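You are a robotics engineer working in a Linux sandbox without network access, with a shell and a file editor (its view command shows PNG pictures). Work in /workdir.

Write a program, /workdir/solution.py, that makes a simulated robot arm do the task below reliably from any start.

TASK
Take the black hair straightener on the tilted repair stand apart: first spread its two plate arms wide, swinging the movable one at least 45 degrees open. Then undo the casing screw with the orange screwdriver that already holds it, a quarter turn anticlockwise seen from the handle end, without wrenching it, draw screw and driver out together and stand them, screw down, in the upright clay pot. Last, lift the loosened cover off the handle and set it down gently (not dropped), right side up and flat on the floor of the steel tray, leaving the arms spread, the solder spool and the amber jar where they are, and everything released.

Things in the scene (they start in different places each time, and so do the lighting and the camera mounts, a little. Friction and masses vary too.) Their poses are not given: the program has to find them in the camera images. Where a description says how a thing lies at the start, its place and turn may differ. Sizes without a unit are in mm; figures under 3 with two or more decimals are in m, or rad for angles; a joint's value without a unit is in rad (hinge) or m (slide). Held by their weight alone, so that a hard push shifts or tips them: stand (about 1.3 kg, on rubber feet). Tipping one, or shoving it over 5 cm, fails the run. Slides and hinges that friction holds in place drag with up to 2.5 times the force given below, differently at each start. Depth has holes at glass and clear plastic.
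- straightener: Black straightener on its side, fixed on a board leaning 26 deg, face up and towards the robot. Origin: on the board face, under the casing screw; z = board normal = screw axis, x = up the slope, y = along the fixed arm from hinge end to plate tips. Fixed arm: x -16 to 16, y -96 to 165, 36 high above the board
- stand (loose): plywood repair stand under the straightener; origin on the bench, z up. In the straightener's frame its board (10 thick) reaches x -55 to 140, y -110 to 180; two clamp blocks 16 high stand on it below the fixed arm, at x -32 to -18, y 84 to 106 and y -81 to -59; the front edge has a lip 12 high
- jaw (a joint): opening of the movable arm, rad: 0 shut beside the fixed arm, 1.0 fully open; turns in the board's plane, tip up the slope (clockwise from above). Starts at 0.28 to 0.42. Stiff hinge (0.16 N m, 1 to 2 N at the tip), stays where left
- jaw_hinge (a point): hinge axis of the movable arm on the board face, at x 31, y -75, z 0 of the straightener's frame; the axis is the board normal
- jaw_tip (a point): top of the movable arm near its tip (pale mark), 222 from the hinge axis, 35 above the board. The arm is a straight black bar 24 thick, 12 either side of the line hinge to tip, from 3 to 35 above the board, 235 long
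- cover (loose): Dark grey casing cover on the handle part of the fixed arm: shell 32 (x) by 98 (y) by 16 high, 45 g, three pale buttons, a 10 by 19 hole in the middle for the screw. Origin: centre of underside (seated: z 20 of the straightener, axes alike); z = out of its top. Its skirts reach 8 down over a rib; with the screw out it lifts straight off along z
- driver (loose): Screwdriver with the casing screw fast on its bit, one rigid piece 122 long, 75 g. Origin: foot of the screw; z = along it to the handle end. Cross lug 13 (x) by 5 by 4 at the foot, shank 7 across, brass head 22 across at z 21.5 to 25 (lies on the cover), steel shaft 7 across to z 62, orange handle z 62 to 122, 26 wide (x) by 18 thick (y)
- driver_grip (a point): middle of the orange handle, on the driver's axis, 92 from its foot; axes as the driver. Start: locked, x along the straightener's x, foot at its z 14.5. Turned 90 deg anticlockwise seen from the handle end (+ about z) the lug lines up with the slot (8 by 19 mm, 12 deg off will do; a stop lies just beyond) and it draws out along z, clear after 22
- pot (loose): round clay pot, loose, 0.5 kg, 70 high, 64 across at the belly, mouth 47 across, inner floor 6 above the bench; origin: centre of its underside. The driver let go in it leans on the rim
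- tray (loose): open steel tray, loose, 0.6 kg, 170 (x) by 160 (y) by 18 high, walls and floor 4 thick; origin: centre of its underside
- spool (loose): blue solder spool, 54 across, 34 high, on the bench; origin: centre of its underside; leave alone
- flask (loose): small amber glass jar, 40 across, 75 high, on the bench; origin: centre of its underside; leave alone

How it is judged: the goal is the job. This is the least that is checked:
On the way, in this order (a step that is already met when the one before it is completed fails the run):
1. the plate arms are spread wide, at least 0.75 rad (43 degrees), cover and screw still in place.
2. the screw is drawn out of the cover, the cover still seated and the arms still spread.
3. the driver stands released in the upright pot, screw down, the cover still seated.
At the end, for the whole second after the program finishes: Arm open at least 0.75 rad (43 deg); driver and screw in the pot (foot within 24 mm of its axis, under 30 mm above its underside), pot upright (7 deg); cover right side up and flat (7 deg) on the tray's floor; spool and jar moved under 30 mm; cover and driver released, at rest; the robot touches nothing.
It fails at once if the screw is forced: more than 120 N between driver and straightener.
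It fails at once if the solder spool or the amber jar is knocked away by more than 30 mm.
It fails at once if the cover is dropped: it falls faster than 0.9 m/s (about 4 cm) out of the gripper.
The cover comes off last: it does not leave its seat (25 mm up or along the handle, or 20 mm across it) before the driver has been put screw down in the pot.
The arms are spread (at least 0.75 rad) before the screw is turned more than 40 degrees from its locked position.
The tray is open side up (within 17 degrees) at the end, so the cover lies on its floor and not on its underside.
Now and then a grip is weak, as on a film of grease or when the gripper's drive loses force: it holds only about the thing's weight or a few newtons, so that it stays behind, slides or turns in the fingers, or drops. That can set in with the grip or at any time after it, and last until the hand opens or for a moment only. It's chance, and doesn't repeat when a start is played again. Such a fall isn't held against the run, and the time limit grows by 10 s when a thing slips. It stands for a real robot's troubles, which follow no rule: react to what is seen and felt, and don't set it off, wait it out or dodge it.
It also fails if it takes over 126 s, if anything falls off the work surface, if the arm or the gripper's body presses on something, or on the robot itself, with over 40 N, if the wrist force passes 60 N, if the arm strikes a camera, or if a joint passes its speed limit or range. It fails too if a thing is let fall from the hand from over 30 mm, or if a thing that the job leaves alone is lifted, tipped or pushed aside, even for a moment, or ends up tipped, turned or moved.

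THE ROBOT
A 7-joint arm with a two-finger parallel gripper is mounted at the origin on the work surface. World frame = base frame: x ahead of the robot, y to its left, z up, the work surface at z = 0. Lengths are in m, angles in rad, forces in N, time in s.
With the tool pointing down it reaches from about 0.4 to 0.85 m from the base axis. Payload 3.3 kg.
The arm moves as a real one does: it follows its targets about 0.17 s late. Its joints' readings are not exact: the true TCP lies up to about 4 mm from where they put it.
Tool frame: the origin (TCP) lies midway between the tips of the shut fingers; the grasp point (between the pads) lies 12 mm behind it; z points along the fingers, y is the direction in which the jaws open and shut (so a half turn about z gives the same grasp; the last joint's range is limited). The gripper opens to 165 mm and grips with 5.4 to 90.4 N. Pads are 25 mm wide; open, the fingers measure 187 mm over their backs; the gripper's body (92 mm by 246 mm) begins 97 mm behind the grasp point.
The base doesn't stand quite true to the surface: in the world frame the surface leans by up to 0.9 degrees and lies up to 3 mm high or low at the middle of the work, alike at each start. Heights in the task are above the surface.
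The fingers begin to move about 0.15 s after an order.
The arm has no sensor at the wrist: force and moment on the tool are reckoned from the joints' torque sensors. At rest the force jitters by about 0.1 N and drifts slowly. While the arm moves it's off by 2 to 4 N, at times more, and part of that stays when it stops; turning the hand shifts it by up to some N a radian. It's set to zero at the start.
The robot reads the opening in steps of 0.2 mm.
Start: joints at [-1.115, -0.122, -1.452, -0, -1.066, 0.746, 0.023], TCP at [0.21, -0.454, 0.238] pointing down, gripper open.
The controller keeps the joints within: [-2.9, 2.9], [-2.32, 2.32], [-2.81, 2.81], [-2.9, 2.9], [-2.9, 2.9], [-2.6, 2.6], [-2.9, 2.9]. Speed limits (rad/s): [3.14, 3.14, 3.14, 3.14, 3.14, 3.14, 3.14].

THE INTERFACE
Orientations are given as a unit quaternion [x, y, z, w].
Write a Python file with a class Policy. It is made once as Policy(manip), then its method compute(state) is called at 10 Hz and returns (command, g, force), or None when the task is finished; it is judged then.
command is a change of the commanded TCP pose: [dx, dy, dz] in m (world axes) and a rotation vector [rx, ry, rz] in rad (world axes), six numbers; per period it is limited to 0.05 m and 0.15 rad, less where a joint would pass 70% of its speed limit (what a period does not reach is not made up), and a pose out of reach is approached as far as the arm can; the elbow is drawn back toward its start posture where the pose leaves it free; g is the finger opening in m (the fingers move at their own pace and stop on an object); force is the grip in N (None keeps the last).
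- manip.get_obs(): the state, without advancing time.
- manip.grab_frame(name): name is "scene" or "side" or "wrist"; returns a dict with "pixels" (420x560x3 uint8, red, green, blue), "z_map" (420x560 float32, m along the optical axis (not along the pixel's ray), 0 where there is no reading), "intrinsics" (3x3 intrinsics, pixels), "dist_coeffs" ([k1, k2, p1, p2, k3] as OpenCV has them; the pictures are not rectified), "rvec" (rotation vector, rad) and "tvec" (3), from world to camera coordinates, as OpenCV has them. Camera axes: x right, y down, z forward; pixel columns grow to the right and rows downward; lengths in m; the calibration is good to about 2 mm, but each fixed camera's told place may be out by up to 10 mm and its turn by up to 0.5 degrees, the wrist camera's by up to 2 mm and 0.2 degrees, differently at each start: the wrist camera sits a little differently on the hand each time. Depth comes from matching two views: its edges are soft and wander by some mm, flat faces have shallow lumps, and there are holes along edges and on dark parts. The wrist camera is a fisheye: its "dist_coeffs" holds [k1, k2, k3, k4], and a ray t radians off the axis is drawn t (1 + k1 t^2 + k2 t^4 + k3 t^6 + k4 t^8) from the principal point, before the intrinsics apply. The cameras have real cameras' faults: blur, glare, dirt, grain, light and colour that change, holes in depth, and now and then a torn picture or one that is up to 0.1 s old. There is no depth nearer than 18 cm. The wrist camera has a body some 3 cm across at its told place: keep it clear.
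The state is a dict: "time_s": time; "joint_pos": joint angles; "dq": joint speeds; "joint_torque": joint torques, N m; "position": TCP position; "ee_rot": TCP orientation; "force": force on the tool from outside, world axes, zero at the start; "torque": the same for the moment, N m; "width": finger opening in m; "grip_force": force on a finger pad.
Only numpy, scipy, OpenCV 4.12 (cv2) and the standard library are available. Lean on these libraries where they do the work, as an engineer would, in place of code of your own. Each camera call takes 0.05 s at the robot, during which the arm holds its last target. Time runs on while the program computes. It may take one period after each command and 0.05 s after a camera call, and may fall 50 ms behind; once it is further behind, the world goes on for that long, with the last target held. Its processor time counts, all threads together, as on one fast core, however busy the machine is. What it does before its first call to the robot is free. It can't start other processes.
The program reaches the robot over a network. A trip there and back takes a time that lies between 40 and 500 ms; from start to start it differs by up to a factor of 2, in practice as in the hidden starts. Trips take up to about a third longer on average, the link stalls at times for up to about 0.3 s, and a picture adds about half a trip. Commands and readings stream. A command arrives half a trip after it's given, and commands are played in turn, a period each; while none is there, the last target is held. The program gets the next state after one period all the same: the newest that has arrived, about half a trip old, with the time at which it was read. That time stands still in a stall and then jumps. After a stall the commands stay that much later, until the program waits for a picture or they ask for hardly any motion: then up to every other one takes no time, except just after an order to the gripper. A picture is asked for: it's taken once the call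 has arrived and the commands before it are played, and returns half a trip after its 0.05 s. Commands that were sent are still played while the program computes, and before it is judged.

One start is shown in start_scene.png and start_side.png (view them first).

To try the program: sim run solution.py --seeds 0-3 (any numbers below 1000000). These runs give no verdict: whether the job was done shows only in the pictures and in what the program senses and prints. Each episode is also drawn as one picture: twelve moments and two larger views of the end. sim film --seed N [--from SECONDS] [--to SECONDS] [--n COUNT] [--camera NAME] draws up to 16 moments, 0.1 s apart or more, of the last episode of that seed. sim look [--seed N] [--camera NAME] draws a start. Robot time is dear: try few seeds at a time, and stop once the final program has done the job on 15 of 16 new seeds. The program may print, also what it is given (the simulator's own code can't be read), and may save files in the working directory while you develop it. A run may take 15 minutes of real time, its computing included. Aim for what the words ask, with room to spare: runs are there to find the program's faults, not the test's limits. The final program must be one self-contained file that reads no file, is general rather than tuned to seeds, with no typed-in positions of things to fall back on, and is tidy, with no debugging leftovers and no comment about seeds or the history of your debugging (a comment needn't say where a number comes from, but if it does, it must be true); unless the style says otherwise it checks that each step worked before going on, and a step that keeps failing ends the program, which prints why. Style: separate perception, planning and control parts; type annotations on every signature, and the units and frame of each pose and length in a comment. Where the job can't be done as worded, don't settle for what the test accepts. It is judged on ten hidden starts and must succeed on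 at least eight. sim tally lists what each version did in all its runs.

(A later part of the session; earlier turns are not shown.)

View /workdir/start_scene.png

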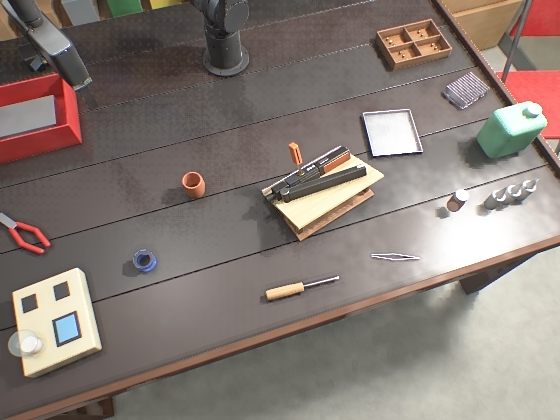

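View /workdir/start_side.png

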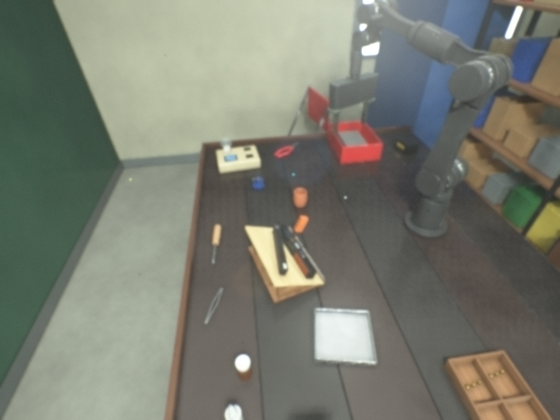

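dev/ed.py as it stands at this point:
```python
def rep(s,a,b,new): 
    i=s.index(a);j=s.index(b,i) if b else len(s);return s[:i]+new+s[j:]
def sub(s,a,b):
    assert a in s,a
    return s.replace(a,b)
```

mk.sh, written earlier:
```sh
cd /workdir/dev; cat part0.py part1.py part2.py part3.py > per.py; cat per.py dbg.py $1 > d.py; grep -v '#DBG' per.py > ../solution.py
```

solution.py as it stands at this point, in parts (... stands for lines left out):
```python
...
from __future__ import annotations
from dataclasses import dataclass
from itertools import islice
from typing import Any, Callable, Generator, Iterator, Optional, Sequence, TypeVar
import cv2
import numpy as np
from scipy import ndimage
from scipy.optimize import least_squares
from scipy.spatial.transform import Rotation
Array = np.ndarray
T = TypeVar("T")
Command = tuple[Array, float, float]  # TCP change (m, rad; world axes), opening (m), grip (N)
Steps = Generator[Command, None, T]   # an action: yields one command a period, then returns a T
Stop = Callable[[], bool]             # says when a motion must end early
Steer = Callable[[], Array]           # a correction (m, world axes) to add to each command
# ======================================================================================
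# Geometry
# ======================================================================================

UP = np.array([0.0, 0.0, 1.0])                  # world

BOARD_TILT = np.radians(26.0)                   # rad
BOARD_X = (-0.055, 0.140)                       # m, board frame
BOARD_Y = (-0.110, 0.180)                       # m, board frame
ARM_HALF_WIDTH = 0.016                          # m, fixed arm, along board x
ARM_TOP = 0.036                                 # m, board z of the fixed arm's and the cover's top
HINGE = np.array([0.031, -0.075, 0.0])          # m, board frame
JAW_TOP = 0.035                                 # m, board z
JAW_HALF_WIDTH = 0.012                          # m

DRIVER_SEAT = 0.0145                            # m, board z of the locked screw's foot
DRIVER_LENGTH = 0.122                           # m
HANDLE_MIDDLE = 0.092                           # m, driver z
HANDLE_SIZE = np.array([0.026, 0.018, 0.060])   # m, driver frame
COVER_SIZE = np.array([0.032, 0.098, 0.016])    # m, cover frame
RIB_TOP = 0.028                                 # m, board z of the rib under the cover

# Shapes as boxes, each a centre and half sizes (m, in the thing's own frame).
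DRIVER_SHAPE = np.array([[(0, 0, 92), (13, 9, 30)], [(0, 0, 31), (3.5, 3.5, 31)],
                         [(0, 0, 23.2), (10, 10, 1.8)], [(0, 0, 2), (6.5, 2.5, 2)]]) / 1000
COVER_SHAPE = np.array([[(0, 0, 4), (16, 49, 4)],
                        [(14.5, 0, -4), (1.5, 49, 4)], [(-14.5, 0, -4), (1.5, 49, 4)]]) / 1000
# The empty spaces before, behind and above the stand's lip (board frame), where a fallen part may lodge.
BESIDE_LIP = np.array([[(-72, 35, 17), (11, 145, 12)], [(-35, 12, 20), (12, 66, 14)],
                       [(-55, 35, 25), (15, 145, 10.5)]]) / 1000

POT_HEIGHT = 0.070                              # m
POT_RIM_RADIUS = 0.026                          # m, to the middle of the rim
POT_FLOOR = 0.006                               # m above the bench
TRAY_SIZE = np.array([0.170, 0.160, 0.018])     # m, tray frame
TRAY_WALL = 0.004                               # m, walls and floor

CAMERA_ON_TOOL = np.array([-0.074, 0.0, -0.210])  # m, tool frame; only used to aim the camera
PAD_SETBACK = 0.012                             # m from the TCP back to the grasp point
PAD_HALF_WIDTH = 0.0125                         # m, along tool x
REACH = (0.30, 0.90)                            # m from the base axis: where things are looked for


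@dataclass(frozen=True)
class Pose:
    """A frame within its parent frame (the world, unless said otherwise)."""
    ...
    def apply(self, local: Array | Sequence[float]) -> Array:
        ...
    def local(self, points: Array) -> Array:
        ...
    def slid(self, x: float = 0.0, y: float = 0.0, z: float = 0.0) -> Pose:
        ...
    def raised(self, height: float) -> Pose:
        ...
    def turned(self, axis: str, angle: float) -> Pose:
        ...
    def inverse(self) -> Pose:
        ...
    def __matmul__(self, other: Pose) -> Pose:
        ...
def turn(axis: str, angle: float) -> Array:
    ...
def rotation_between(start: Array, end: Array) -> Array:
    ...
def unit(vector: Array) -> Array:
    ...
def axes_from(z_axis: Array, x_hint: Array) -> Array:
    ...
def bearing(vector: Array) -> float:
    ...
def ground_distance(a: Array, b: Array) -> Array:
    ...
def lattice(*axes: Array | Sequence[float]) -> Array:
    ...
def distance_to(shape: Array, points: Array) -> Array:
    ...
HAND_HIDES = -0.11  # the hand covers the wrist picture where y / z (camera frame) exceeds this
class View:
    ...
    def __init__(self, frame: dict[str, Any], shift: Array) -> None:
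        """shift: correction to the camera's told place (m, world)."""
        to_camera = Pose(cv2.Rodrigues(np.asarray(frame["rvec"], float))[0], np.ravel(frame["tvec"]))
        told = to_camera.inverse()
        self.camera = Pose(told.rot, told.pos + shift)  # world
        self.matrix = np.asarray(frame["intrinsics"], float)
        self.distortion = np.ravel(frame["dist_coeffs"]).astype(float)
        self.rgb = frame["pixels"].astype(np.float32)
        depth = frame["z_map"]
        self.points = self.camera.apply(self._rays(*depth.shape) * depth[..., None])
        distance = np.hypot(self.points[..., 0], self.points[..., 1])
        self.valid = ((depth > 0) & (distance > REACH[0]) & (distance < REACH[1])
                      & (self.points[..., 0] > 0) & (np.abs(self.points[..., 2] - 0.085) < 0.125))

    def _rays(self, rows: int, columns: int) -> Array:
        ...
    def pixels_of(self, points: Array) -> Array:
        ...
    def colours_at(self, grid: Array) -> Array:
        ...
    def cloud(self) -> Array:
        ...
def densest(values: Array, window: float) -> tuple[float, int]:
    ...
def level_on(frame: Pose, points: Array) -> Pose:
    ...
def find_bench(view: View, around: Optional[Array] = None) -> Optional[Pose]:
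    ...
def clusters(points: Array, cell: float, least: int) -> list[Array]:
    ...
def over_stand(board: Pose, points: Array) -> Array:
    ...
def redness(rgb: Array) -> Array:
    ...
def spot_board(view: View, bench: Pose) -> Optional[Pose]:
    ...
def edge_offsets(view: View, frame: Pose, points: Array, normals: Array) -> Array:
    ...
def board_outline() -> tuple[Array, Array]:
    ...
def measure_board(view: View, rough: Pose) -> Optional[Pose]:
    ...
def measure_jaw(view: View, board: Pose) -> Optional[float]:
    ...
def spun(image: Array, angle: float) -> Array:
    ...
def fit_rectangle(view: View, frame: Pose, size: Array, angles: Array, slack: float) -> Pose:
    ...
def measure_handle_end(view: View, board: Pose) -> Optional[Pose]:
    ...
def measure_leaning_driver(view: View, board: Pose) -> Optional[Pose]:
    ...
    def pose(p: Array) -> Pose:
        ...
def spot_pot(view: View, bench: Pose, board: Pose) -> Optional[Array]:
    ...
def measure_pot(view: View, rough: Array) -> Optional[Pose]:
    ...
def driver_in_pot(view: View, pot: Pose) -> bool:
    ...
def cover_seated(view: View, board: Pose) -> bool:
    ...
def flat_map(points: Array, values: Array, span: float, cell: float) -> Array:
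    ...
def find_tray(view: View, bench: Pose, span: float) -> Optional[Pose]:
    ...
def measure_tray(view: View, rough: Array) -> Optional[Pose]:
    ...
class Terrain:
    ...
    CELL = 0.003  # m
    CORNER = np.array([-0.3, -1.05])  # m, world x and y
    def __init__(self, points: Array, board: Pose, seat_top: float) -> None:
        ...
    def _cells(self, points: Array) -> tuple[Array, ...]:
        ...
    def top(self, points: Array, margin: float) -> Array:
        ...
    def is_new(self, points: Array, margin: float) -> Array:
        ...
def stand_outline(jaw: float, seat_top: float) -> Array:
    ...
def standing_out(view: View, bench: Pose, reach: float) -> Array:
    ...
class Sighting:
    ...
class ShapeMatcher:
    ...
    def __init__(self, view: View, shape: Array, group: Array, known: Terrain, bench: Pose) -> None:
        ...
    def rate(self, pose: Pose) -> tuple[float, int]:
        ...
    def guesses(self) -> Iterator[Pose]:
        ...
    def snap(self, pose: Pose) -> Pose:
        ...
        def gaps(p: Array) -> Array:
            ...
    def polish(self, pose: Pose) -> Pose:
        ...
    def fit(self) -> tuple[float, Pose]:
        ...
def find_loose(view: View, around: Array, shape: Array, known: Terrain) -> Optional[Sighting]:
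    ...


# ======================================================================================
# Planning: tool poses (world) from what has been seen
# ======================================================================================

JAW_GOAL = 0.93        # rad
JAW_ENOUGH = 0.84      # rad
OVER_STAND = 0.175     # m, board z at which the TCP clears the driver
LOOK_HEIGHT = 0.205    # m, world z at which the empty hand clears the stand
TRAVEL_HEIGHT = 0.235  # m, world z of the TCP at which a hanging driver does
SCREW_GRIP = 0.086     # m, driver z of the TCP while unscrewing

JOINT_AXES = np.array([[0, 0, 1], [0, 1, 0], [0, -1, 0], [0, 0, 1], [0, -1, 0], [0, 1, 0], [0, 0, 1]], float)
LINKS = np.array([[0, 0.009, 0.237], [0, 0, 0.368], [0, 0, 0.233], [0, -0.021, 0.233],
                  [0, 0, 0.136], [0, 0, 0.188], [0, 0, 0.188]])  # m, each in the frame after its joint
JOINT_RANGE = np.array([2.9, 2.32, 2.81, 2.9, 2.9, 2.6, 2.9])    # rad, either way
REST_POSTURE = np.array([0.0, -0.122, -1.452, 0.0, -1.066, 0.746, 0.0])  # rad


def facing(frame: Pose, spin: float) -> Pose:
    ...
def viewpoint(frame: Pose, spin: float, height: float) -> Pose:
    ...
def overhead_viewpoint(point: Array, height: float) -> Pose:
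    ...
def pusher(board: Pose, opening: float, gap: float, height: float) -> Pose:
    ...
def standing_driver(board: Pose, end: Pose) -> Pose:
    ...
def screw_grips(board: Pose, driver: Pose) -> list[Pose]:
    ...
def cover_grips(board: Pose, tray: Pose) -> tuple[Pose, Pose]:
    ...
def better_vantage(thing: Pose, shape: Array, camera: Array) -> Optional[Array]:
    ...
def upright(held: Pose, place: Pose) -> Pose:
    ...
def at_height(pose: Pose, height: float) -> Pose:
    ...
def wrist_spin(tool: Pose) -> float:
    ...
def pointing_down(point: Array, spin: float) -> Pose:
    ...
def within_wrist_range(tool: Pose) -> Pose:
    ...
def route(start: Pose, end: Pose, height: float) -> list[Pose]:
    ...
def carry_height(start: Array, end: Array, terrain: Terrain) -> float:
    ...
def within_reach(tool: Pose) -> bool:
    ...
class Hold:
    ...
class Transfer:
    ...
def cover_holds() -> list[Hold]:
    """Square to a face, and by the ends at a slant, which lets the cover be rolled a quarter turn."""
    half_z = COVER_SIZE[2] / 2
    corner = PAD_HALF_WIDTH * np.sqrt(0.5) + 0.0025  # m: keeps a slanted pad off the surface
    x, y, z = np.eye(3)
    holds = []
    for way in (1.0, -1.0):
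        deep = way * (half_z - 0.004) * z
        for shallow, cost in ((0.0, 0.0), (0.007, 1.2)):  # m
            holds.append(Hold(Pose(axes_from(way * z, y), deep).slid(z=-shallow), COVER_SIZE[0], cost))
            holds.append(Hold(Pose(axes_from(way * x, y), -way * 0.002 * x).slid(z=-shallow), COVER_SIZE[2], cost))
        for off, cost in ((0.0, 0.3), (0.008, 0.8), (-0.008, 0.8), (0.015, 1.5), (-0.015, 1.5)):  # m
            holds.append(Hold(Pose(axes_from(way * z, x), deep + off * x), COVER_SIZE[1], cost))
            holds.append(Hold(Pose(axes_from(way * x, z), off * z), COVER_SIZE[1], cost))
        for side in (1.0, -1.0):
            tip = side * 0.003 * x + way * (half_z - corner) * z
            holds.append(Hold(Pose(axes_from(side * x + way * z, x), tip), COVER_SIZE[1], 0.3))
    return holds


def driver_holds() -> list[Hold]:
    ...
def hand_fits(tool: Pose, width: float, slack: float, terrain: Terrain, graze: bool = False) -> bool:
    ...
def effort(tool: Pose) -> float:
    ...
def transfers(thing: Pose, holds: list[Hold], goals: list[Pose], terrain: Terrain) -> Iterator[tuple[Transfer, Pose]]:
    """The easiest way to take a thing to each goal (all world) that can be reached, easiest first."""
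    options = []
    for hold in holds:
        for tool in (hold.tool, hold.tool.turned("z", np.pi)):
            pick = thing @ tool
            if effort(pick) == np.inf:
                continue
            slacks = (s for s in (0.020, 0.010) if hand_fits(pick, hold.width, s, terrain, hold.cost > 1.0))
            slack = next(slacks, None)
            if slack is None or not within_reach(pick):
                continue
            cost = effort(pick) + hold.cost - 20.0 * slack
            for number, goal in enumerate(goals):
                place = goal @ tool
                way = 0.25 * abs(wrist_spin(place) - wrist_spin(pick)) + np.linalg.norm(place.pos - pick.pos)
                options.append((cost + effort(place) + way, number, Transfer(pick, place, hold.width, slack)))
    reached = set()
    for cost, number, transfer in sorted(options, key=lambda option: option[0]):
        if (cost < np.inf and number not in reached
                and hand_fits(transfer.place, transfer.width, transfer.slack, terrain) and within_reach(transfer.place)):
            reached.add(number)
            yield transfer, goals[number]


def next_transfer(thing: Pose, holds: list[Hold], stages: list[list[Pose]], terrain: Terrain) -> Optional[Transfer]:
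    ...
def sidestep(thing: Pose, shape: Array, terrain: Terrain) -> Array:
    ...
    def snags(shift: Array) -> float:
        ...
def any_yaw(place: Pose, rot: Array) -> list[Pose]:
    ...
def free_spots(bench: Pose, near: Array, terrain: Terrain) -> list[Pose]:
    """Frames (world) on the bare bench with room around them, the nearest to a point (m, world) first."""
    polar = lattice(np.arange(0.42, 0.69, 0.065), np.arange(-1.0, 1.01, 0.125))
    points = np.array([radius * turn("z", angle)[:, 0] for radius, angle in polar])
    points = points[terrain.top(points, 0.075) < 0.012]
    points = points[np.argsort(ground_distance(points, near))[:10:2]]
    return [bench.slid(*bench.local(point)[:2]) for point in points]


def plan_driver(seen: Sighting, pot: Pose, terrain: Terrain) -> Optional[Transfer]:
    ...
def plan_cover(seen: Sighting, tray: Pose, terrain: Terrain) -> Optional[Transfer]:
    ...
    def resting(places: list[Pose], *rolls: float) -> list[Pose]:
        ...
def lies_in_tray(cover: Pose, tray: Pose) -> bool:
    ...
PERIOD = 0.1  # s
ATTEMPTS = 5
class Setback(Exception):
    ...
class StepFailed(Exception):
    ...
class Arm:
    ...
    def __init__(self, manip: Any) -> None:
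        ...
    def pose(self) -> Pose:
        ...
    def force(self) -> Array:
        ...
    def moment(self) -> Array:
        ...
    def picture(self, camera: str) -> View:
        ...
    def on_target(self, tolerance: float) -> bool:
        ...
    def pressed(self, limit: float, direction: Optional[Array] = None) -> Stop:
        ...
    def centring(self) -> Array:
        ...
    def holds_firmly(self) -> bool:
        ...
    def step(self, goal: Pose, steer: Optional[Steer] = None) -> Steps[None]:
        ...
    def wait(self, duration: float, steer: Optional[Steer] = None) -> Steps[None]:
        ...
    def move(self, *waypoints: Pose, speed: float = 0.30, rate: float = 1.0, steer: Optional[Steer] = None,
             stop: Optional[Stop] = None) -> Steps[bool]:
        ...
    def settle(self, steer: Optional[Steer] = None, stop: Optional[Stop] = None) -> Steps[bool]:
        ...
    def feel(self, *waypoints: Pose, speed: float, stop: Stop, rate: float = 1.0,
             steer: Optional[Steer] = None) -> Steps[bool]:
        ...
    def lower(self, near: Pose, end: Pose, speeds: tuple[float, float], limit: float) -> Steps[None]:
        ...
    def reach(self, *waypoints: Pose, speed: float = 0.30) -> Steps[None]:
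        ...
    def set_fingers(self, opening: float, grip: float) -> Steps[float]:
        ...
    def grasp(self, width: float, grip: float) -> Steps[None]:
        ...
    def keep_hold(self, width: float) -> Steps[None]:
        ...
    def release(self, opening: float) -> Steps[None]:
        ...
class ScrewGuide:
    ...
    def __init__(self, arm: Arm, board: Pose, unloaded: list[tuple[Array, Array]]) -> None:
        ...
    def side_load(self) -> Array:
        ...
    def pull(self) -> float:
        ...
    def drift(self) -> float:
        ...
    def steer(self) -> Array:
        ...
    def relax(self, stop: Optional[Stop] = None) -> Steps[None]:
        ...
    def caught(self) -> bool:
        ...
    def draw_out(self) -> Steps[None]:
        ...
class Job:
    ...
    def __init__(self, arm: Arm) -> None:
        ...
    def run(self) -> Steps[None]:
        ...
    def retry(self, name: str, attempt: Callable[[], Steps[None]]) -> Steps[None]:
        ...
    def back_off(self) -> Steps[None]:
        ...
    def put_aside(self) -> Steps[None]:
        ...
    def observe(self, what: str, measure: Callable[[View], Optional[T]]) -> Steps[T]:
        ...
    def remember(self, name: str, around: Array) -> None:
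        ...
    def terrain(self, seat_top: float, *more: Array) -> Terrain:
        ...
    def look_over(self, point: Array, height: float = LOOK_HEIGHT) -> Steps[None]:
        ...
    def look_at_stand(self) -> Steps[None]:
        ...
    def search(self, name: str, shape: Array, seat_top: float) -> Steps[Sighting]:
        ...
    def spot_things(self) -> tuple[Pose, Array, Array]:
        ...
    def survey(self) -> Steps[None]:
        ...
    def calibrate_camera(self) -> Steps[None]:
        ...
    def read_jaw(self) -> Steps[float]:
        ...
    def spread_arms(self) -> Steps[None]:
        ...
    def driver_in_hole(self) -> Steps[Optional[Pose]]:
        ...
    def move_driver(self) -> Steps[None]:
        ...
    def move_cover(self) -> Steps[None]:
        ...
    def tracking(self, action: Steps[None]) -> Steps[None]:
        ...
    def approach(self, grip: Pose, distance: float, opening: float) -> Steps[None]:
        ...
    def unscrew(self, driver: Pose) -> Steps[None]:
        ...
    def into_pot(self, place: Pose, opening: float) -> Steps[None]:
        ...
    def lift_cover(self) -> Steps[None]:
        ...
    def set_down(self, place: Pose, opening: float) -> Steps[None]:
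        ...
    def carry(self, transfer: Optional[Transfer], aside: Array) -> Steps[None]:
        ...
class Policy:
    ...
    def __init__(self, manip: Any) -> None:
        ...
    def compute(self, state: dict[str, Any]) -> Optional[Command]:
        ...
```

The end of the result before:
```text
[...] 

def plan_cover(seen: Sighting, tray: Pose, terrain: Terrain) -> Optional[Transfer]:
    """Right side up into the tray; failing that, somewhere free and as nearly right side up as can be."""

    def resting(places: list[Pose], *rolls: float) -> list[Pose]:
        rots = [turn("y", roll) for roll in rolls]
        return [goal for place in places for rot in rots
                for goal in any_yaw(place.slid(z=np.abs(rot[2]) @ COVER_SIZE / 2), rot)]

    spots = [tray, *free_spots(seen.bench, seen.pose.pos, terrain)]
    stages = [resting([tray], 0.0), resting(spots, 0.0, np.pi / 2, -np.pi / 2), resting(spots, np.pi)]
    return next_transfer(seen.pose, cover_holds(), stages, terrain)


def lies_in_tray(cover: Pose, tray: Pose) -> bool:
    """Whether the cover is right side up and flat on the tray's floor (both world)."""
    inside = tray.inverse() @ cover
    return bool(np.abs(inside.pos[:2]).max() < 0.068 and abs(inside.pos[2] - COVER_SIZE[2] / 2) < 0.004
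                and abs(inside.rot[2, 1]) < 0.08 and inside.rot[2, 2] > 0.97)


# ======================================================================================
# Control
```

```bash
cd /workdir/dev; python3 - <<'E'
from ed import *
s=open('part0.py').read()
s=rep(s,"PAD_SETBACK","PAD_HALF_WIDTH","")
s=sub(s,"m, tool frame; only used to aim the camera","m, tool frame, nominal")
s=sub(s,"# m, board frame\nBOARD_Y","# m, board frame\nBOARD_Y")
s=sub(s,"lip (board frame)","lip (m, board frame)")
open('part0.py','w').write(s)
s=open('part1.py').read()
s=sub(s,"        self.points = self.camera.apply(self._rays(*depth.shape) * depth[..., None])\n","""        rays = self._rays(*depth.shape)
        self.points = self.camera.apply(rays * depth[..., None])
        fingers = (rays[..., 1] > HAND_HIDES) & (depth < 0.25)
""")
s=sub(s,"((depth > 0) & (distance","((depth > 0) & ~fingers & (distance")
open('part1.py','w').write(s)
s=open('part2.py').read()
s=sub(s,"""        if (cost < np.inf and number not in reached
                and hand_fits(transfer.place, transfer.width, transfer.slack, terrain) and within_reach(transfer.place)):
""","""        if cost == np.inf or number in reached:
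            continue
        if hand_fits(transfer.place, transfer.width, transfer.slack, terrain) and within_reach(transfer.place):
""")
s=sub(s,"JOINT_AXES = ","# The arm's kinematics, for telling whether a pose is within reach.\nJOINT_AXES = ")
s=sub(s,"np.arange(-1.0, 1.01, 0.125))","np.arange(-1.0, 1.01, 0.125))  # m and rad, about the base")
s=sub(s,"# rad\nJAW_ENOUGH = 0.84      # rad","# rad, the opening that is pushed for\nJAW_ENOUGH = 0.84      # rad, the least that is accepted")
open('part2.py','w').write(s)
E
sh mk.sh; cd ..; grep -n "print(" solution.py; sim run solution.py --seeds 100-103
```

```text
1159:            print(f"Weak grip at {self.state['time_s']:.1f} s: taking hold anew")
1166:            print(f"Weak grip at {self.state['time_s']:.1f} s: taking hold anew")
1264:            print("Done: the arms are spread, the screw is in the pot and the cover in the tray.")
1266:            print(f"Stopped: {failure}")
1278:                print(f"Setback at {self.arm.state['time_s']:.1f} s, {name}: {reason}")
1484:                    print("The cover left its seat before it was lifted.")
seed 100: ran (72.63 s, 0.22 s of it while the program computed)
  peaks (forces smoothed over 0.04 s; joint_speed as a share of its limit): {'wrist_N': 8.75, 'joint_speed': 0.41}
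  printed:
    Done: the arms are spread, the screw is in the pot and the cover in the tray.
seed 101: ran (72.26 s, 0.35 s of it while the program computed)
  peaks (forces smoothed over 0.04 s; joint_speed as a share of its limit): {'wrist_N': 7.43, 'joint_speed': 0.4}
  printed:
    Done: the arms are spread, the screw is in the pot and the cover in the tray.
seed 102: ran (75.23 s, 0.26 s of it while the program computed)
  peaks (forces smoothed over 0.04 s; joint_speed as a share of its limit): {'wrist_N': 10.12, 'joint_speed': 0.53}
  printed:
    Done: the arms are spread, the screw is in the pot and the cover in the tray.
seed 103: ran (70.27 s, 0.24 s of it while the program computed)
  peaks (forces smoothed over 0.04 s; joint_speed as a share of its limit): {'wrist_N': 9.0, 'joint_speed': 0.41}
  printed:
    Done: the arms are spread, the screw is in the pot and the cover in the tray.
seed 100 drawn, picture: /workdir/pics/film_42_100.png
seed 101 drawn, picture: /workdir/pics/film_42_101.png
seed 102 drawn, picture: /workdir/pics/film_42_102.png
seed 103 drawn, picture: /workdir/pics/film_42_103.png
4 run
```

```bash
cd /workdir; sim run solution.py --seeds 104-109 | grep -v drawn; cat > dev/ends.py <<'E'
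import cv2,numpy as np,glob,sys,os
T=[]
for s in range(int(sys.argv[1]),int(sys.argv[2])+1):
    a=cv2.imread(max(glob.glob(f'/workdir/pics/film_*_{s}.png'),key=os.path.getmtime))
    t=np.hstack([cv2.resize(a[715:915,150:450],(450,300)),cv2.resize(a[835:1085,780:1030],(300,300))]);cv2.putText(t,str(s),(5,20),0,.7,(0,255,255),2);T.append(t)
if len(T)%2:T.append(T[0]*0)
cv2.imwrite('/workdir/dev/m.png',np.vstack([np.hstack(T[i:i+2]) for i in range(0,len(T),2)]))
E
python3 dev/ends.py 100 109
```

View /workdir/dev/m.png

```text
seed 104: ran (70.83 s, 0.32 s of it while the program computed)
  peaks (forces smoothed over 0.04 s; joint_speed as a share of its limit): {'wrist_N': 9.06, 'joint_speed': 0.43}
  printed:
    Weak grip at 27.9 s: taking hold anew
    Done: the arms are spread, the screw is in the pot and the cover in the tray.
seed 105: ran (68.62 s, 0.26 s of it while the program computed)
  peaks (forces smoothed over 0.04 s; joint_speed as a share of its limit): {'wrist_N': 9.65, 'joint_speed': 0.36}
  printed:
    Done: the arms are spread, the screw is in the pot and the cover in the tray.
seed 106: ran (74.66 s, 0.26 s of it while the program computed)
  peaks (forces smoothed over 0.04 s; joint_speed as a share of its limit): {'wrist_N': 11.5, 'joint_speed': 0.4}
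  printed:
    Weak grip at 30.3 s: taking hold anew
    Done: the arms are spread, the screw is in the pot and the cover in the tray.
seed 107: ran (79.87 s, 0.29 s of it while the program computed)
  peaks (forces smoothed over 0.04 s; joint_speed as a share of its limit): {'wrist_N': 11.73, 'joint_speed': 0.45}
  printed:
    Done: the arms are spread, the screw is in the pot and the cover in the tray.
seed 108: ran (67.2 s, 0.23 s of it while the program computed)
  peaks (forces smoothed over 0.04 s; joint_speed as a share of its limit): {'wrist_N': 9.27, 'joint_speed': 0.49}
  printed:
    Done: the arms are spread, the screw is in the pot and the cover in the tray.
seed 109: ran (76.08 s, 0.45 s of it while the program computed)
  peaks (forces smoothed over 0.04 s; joint_speed as a share of its limit): {'wrist_N': 10.78, 'joint_speed': 0.44}
  printed:
    Done: the arms are spread, the screw is in the pot and the cover in the tray.
6 run
```

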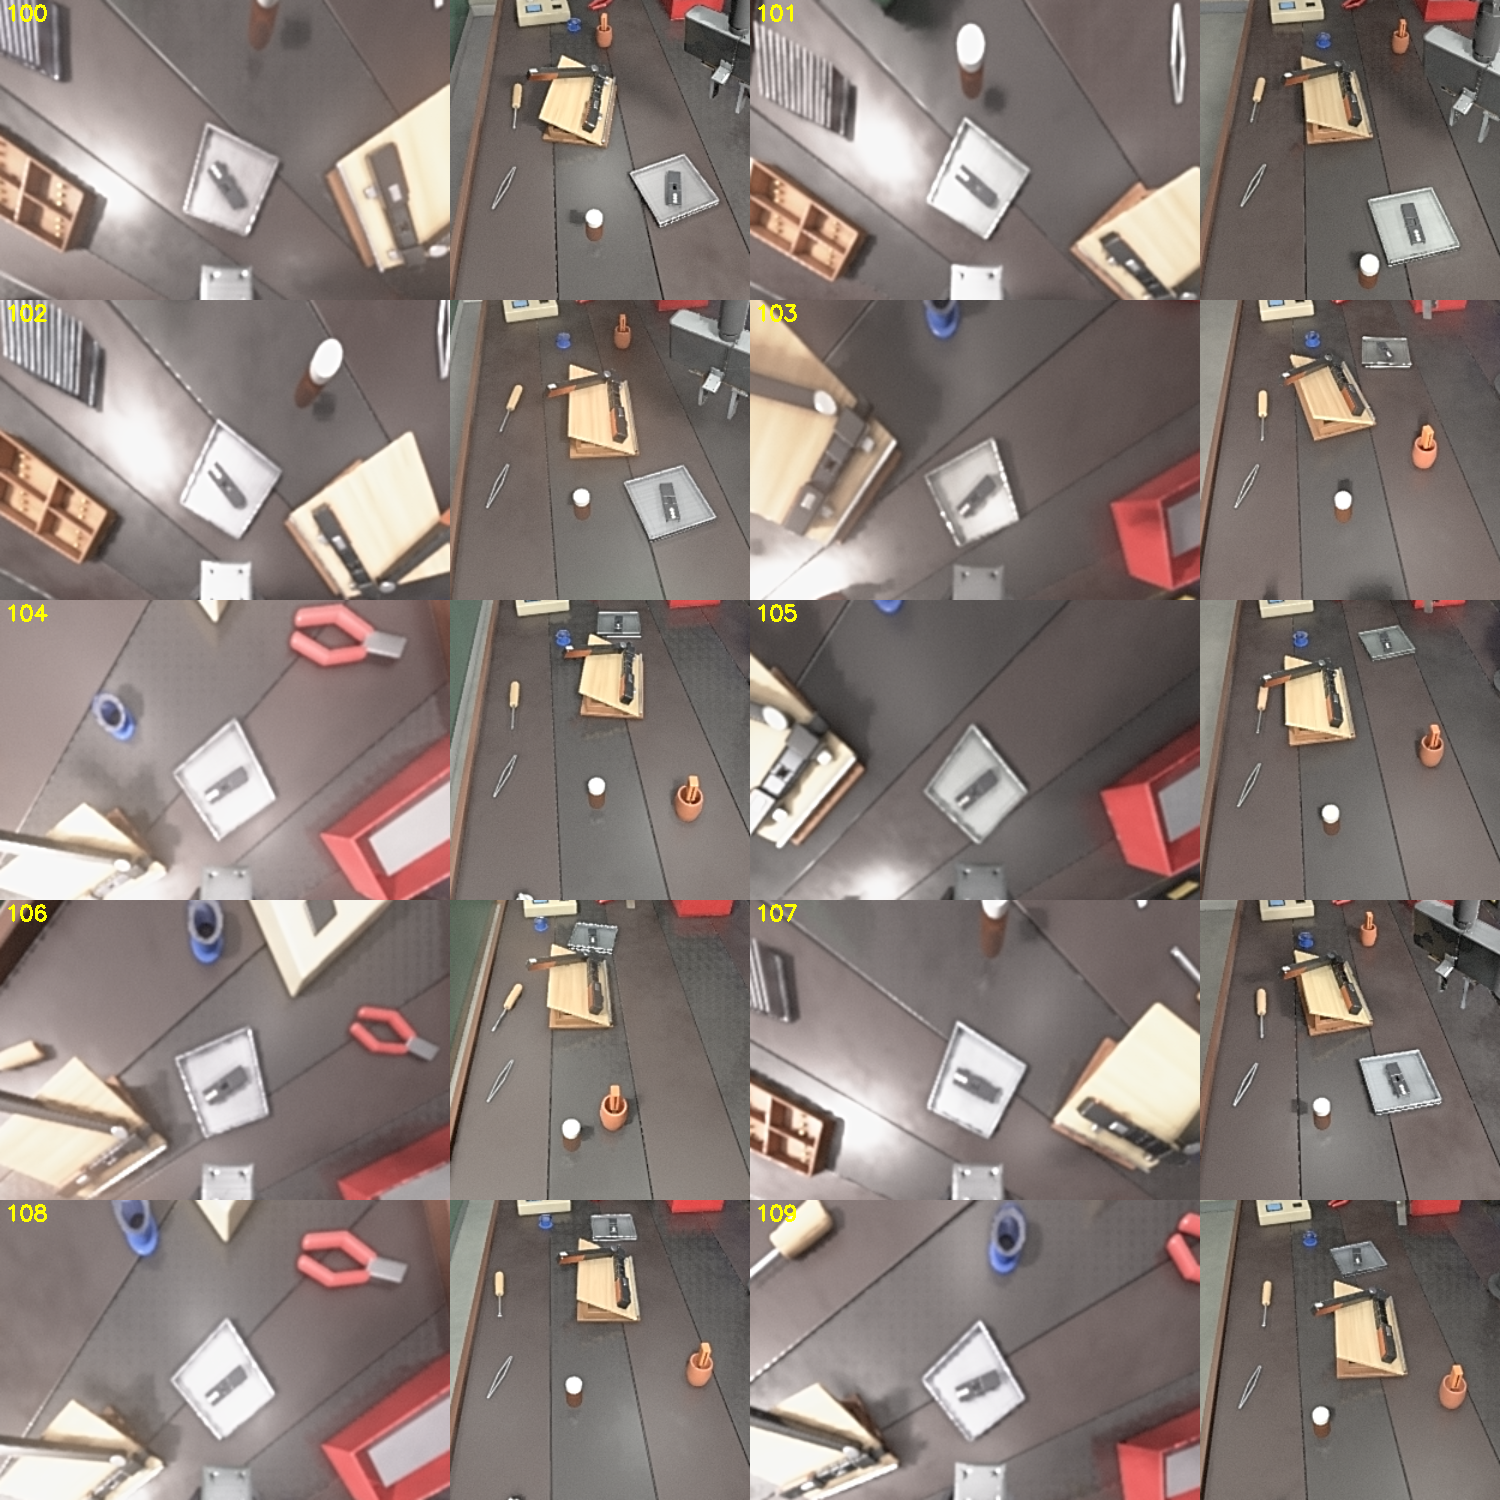

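```bash
cd /workdir; sim run solution.py --seeds 110-115 | grep -v drawn; python3 dev/ends.py 110 115; sim tally | tail -8; python3 - <<'E'
import ast,re
src=open('solution.py').read();t=ast.parse(src)
print([f.name for f in ast.walk(t) if isinstance(f,ast.FunctionDef) and (f.returns is None or any(a.annotation is None and a.arg!='self' for a in f.args.args))])
names=set(re.findall(r'^([A-Z_]+) =',src,re.M))|{f.name for f in ast.walk(t) if isinstance(f,ast.FunctionDef)}
print([n for n in names if len(re.findall(r'\b'+n+r'\b',src))<2], re.findall(r'seed|DBG|open\(|pickle',src))
E
```

View /workdir/dev/m.png

```text
seed 110: ran (73.61 s, 0.24 s of it while the program computed)
  peaks (forces smoothed over 0.04 s; joint_speed as a share of its limit): {'wrist_N': 11.26, 'joint_speed': 0.39}
  printed:
    Done: the arms are spread, the screw is in the pot and the cover in the tray.
seed 111: ran (73.93 s, 0.18 s of it while the program computed)
  peaks (forces smoothed over 0.04 s; joint_speed as a share of its limit): {'wrist_N': 10.02, 'joint_speed': 0.64}
  printed:
    Done: the arms are spread, the screw is in the pot and the cover in the tray.
seed 112: ran (71.85 s, 0.25 s of it while the program computed)
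  peaks (forces smoothed over 0.04 s; joint_speed as a share of its limit): {'wrist_N': 10.21, 'joint_speed': 0.39}
  printed:
    Done: the arms are spread, the screw is in the pot and the cover in the tray.
seed 113: ran (71.93 s, 0.22 s of it while the program computed)
  peaks (forces smoothed over 0.04 s; joint_speed as a share of its limit): {'wrist_N': 7.28, 'joint_speed': 0.61}
  printed:
    Weak grip at 31.6 s: taking hold anew
    Done: the arms are spread, the screw is in the pot and the cover in the tray.
seed 114: ran (75.37 s, 0.27 s of it while the program computed)
  peaks (forces smoothed over 0.04 s; joint_speed as a share of its limit): {'wrist_N': 11.77, 'joint_speed': 0.57}
  printed:
    Done: the arms are spread, the screw is in the pot and the cover in the tray.
seed 115: ran (67.82 s, 0.23 s of it while the program computed)
  peaks (forces smoothed over 0.04 s; joint_speed as a share of its limit): {'wrist_N': 9.85, 'joint_speed': 0.41}
  printed:
    Done: the arms are spread, the screw is in the pot and the cover in the tray.
6 run
version 7, dev/d.py: 1 runs, on seeds 6; peak wrist force 12 N, highest fall 82 mm, largest shift of a thing to be left alone 0 mm
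version 8, dev/d.py: 4 runs, on seeds 7-10; peak wrist force 20 N, highest fall 95 mm, largest shift of a thing to be left alone 0 mm
version 9, dev/d.py: 2 runs, on seeds 7,10; peak wrist force 13 N, highest fall 1 mm, largest shift of a thing to be left alone 0 mm
version 10, dev/d.py: 2 runs, on seeds 11-12; peak wrist force 12 N, highest fall 1 mm, largest shift of a thing to be left alone 0 mm
version 11, dev/d.py: 4 runs, on seeds 13-16; peak wrist force 10 N, highest fall 105 mm, largest shift of a thing to be left alone 0 mm
version 12, dev/d.py: 3 runs, on seeds 3-5; peak wrist force 14 N, highest fall 128 mm, largest shift of a thing to be left alone 0 mm
version 13, dev/d.py: 6 runs, on seeds 20-25; peak wrist force 20 N, highest fall 1 mm, largest shift of a thing to be left alone 0 mm
version 14, solution.py as it stands: 16 runs, on seeds 100-115; peak wrist force 12 N, highest fall 1 mm, largest shift of a thing to be left alone 0 mm
[]
['__matmul__', 'compute'] []
```

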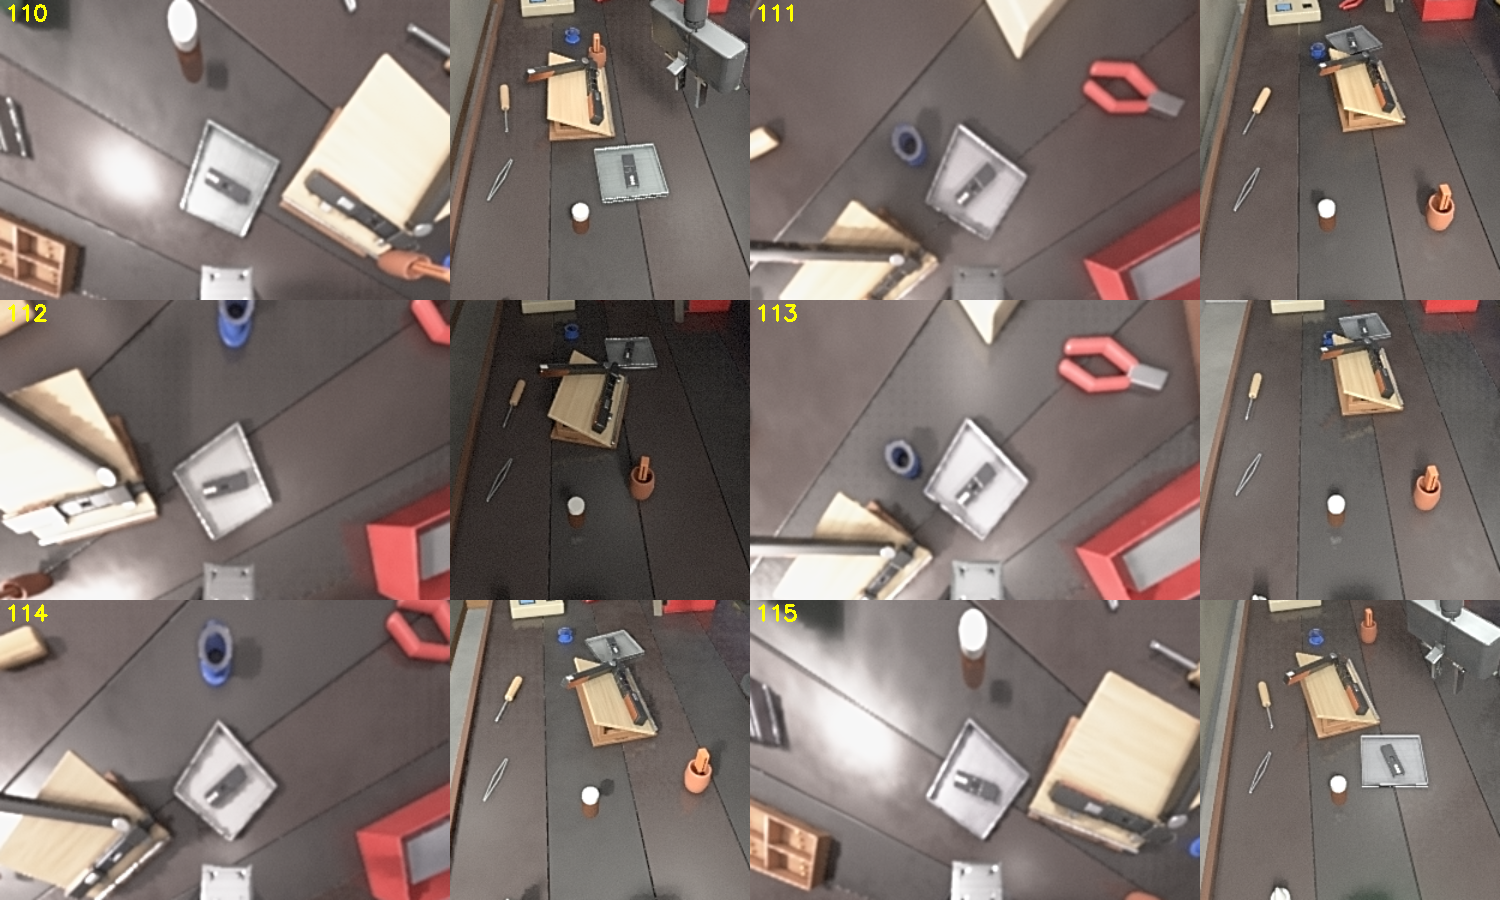

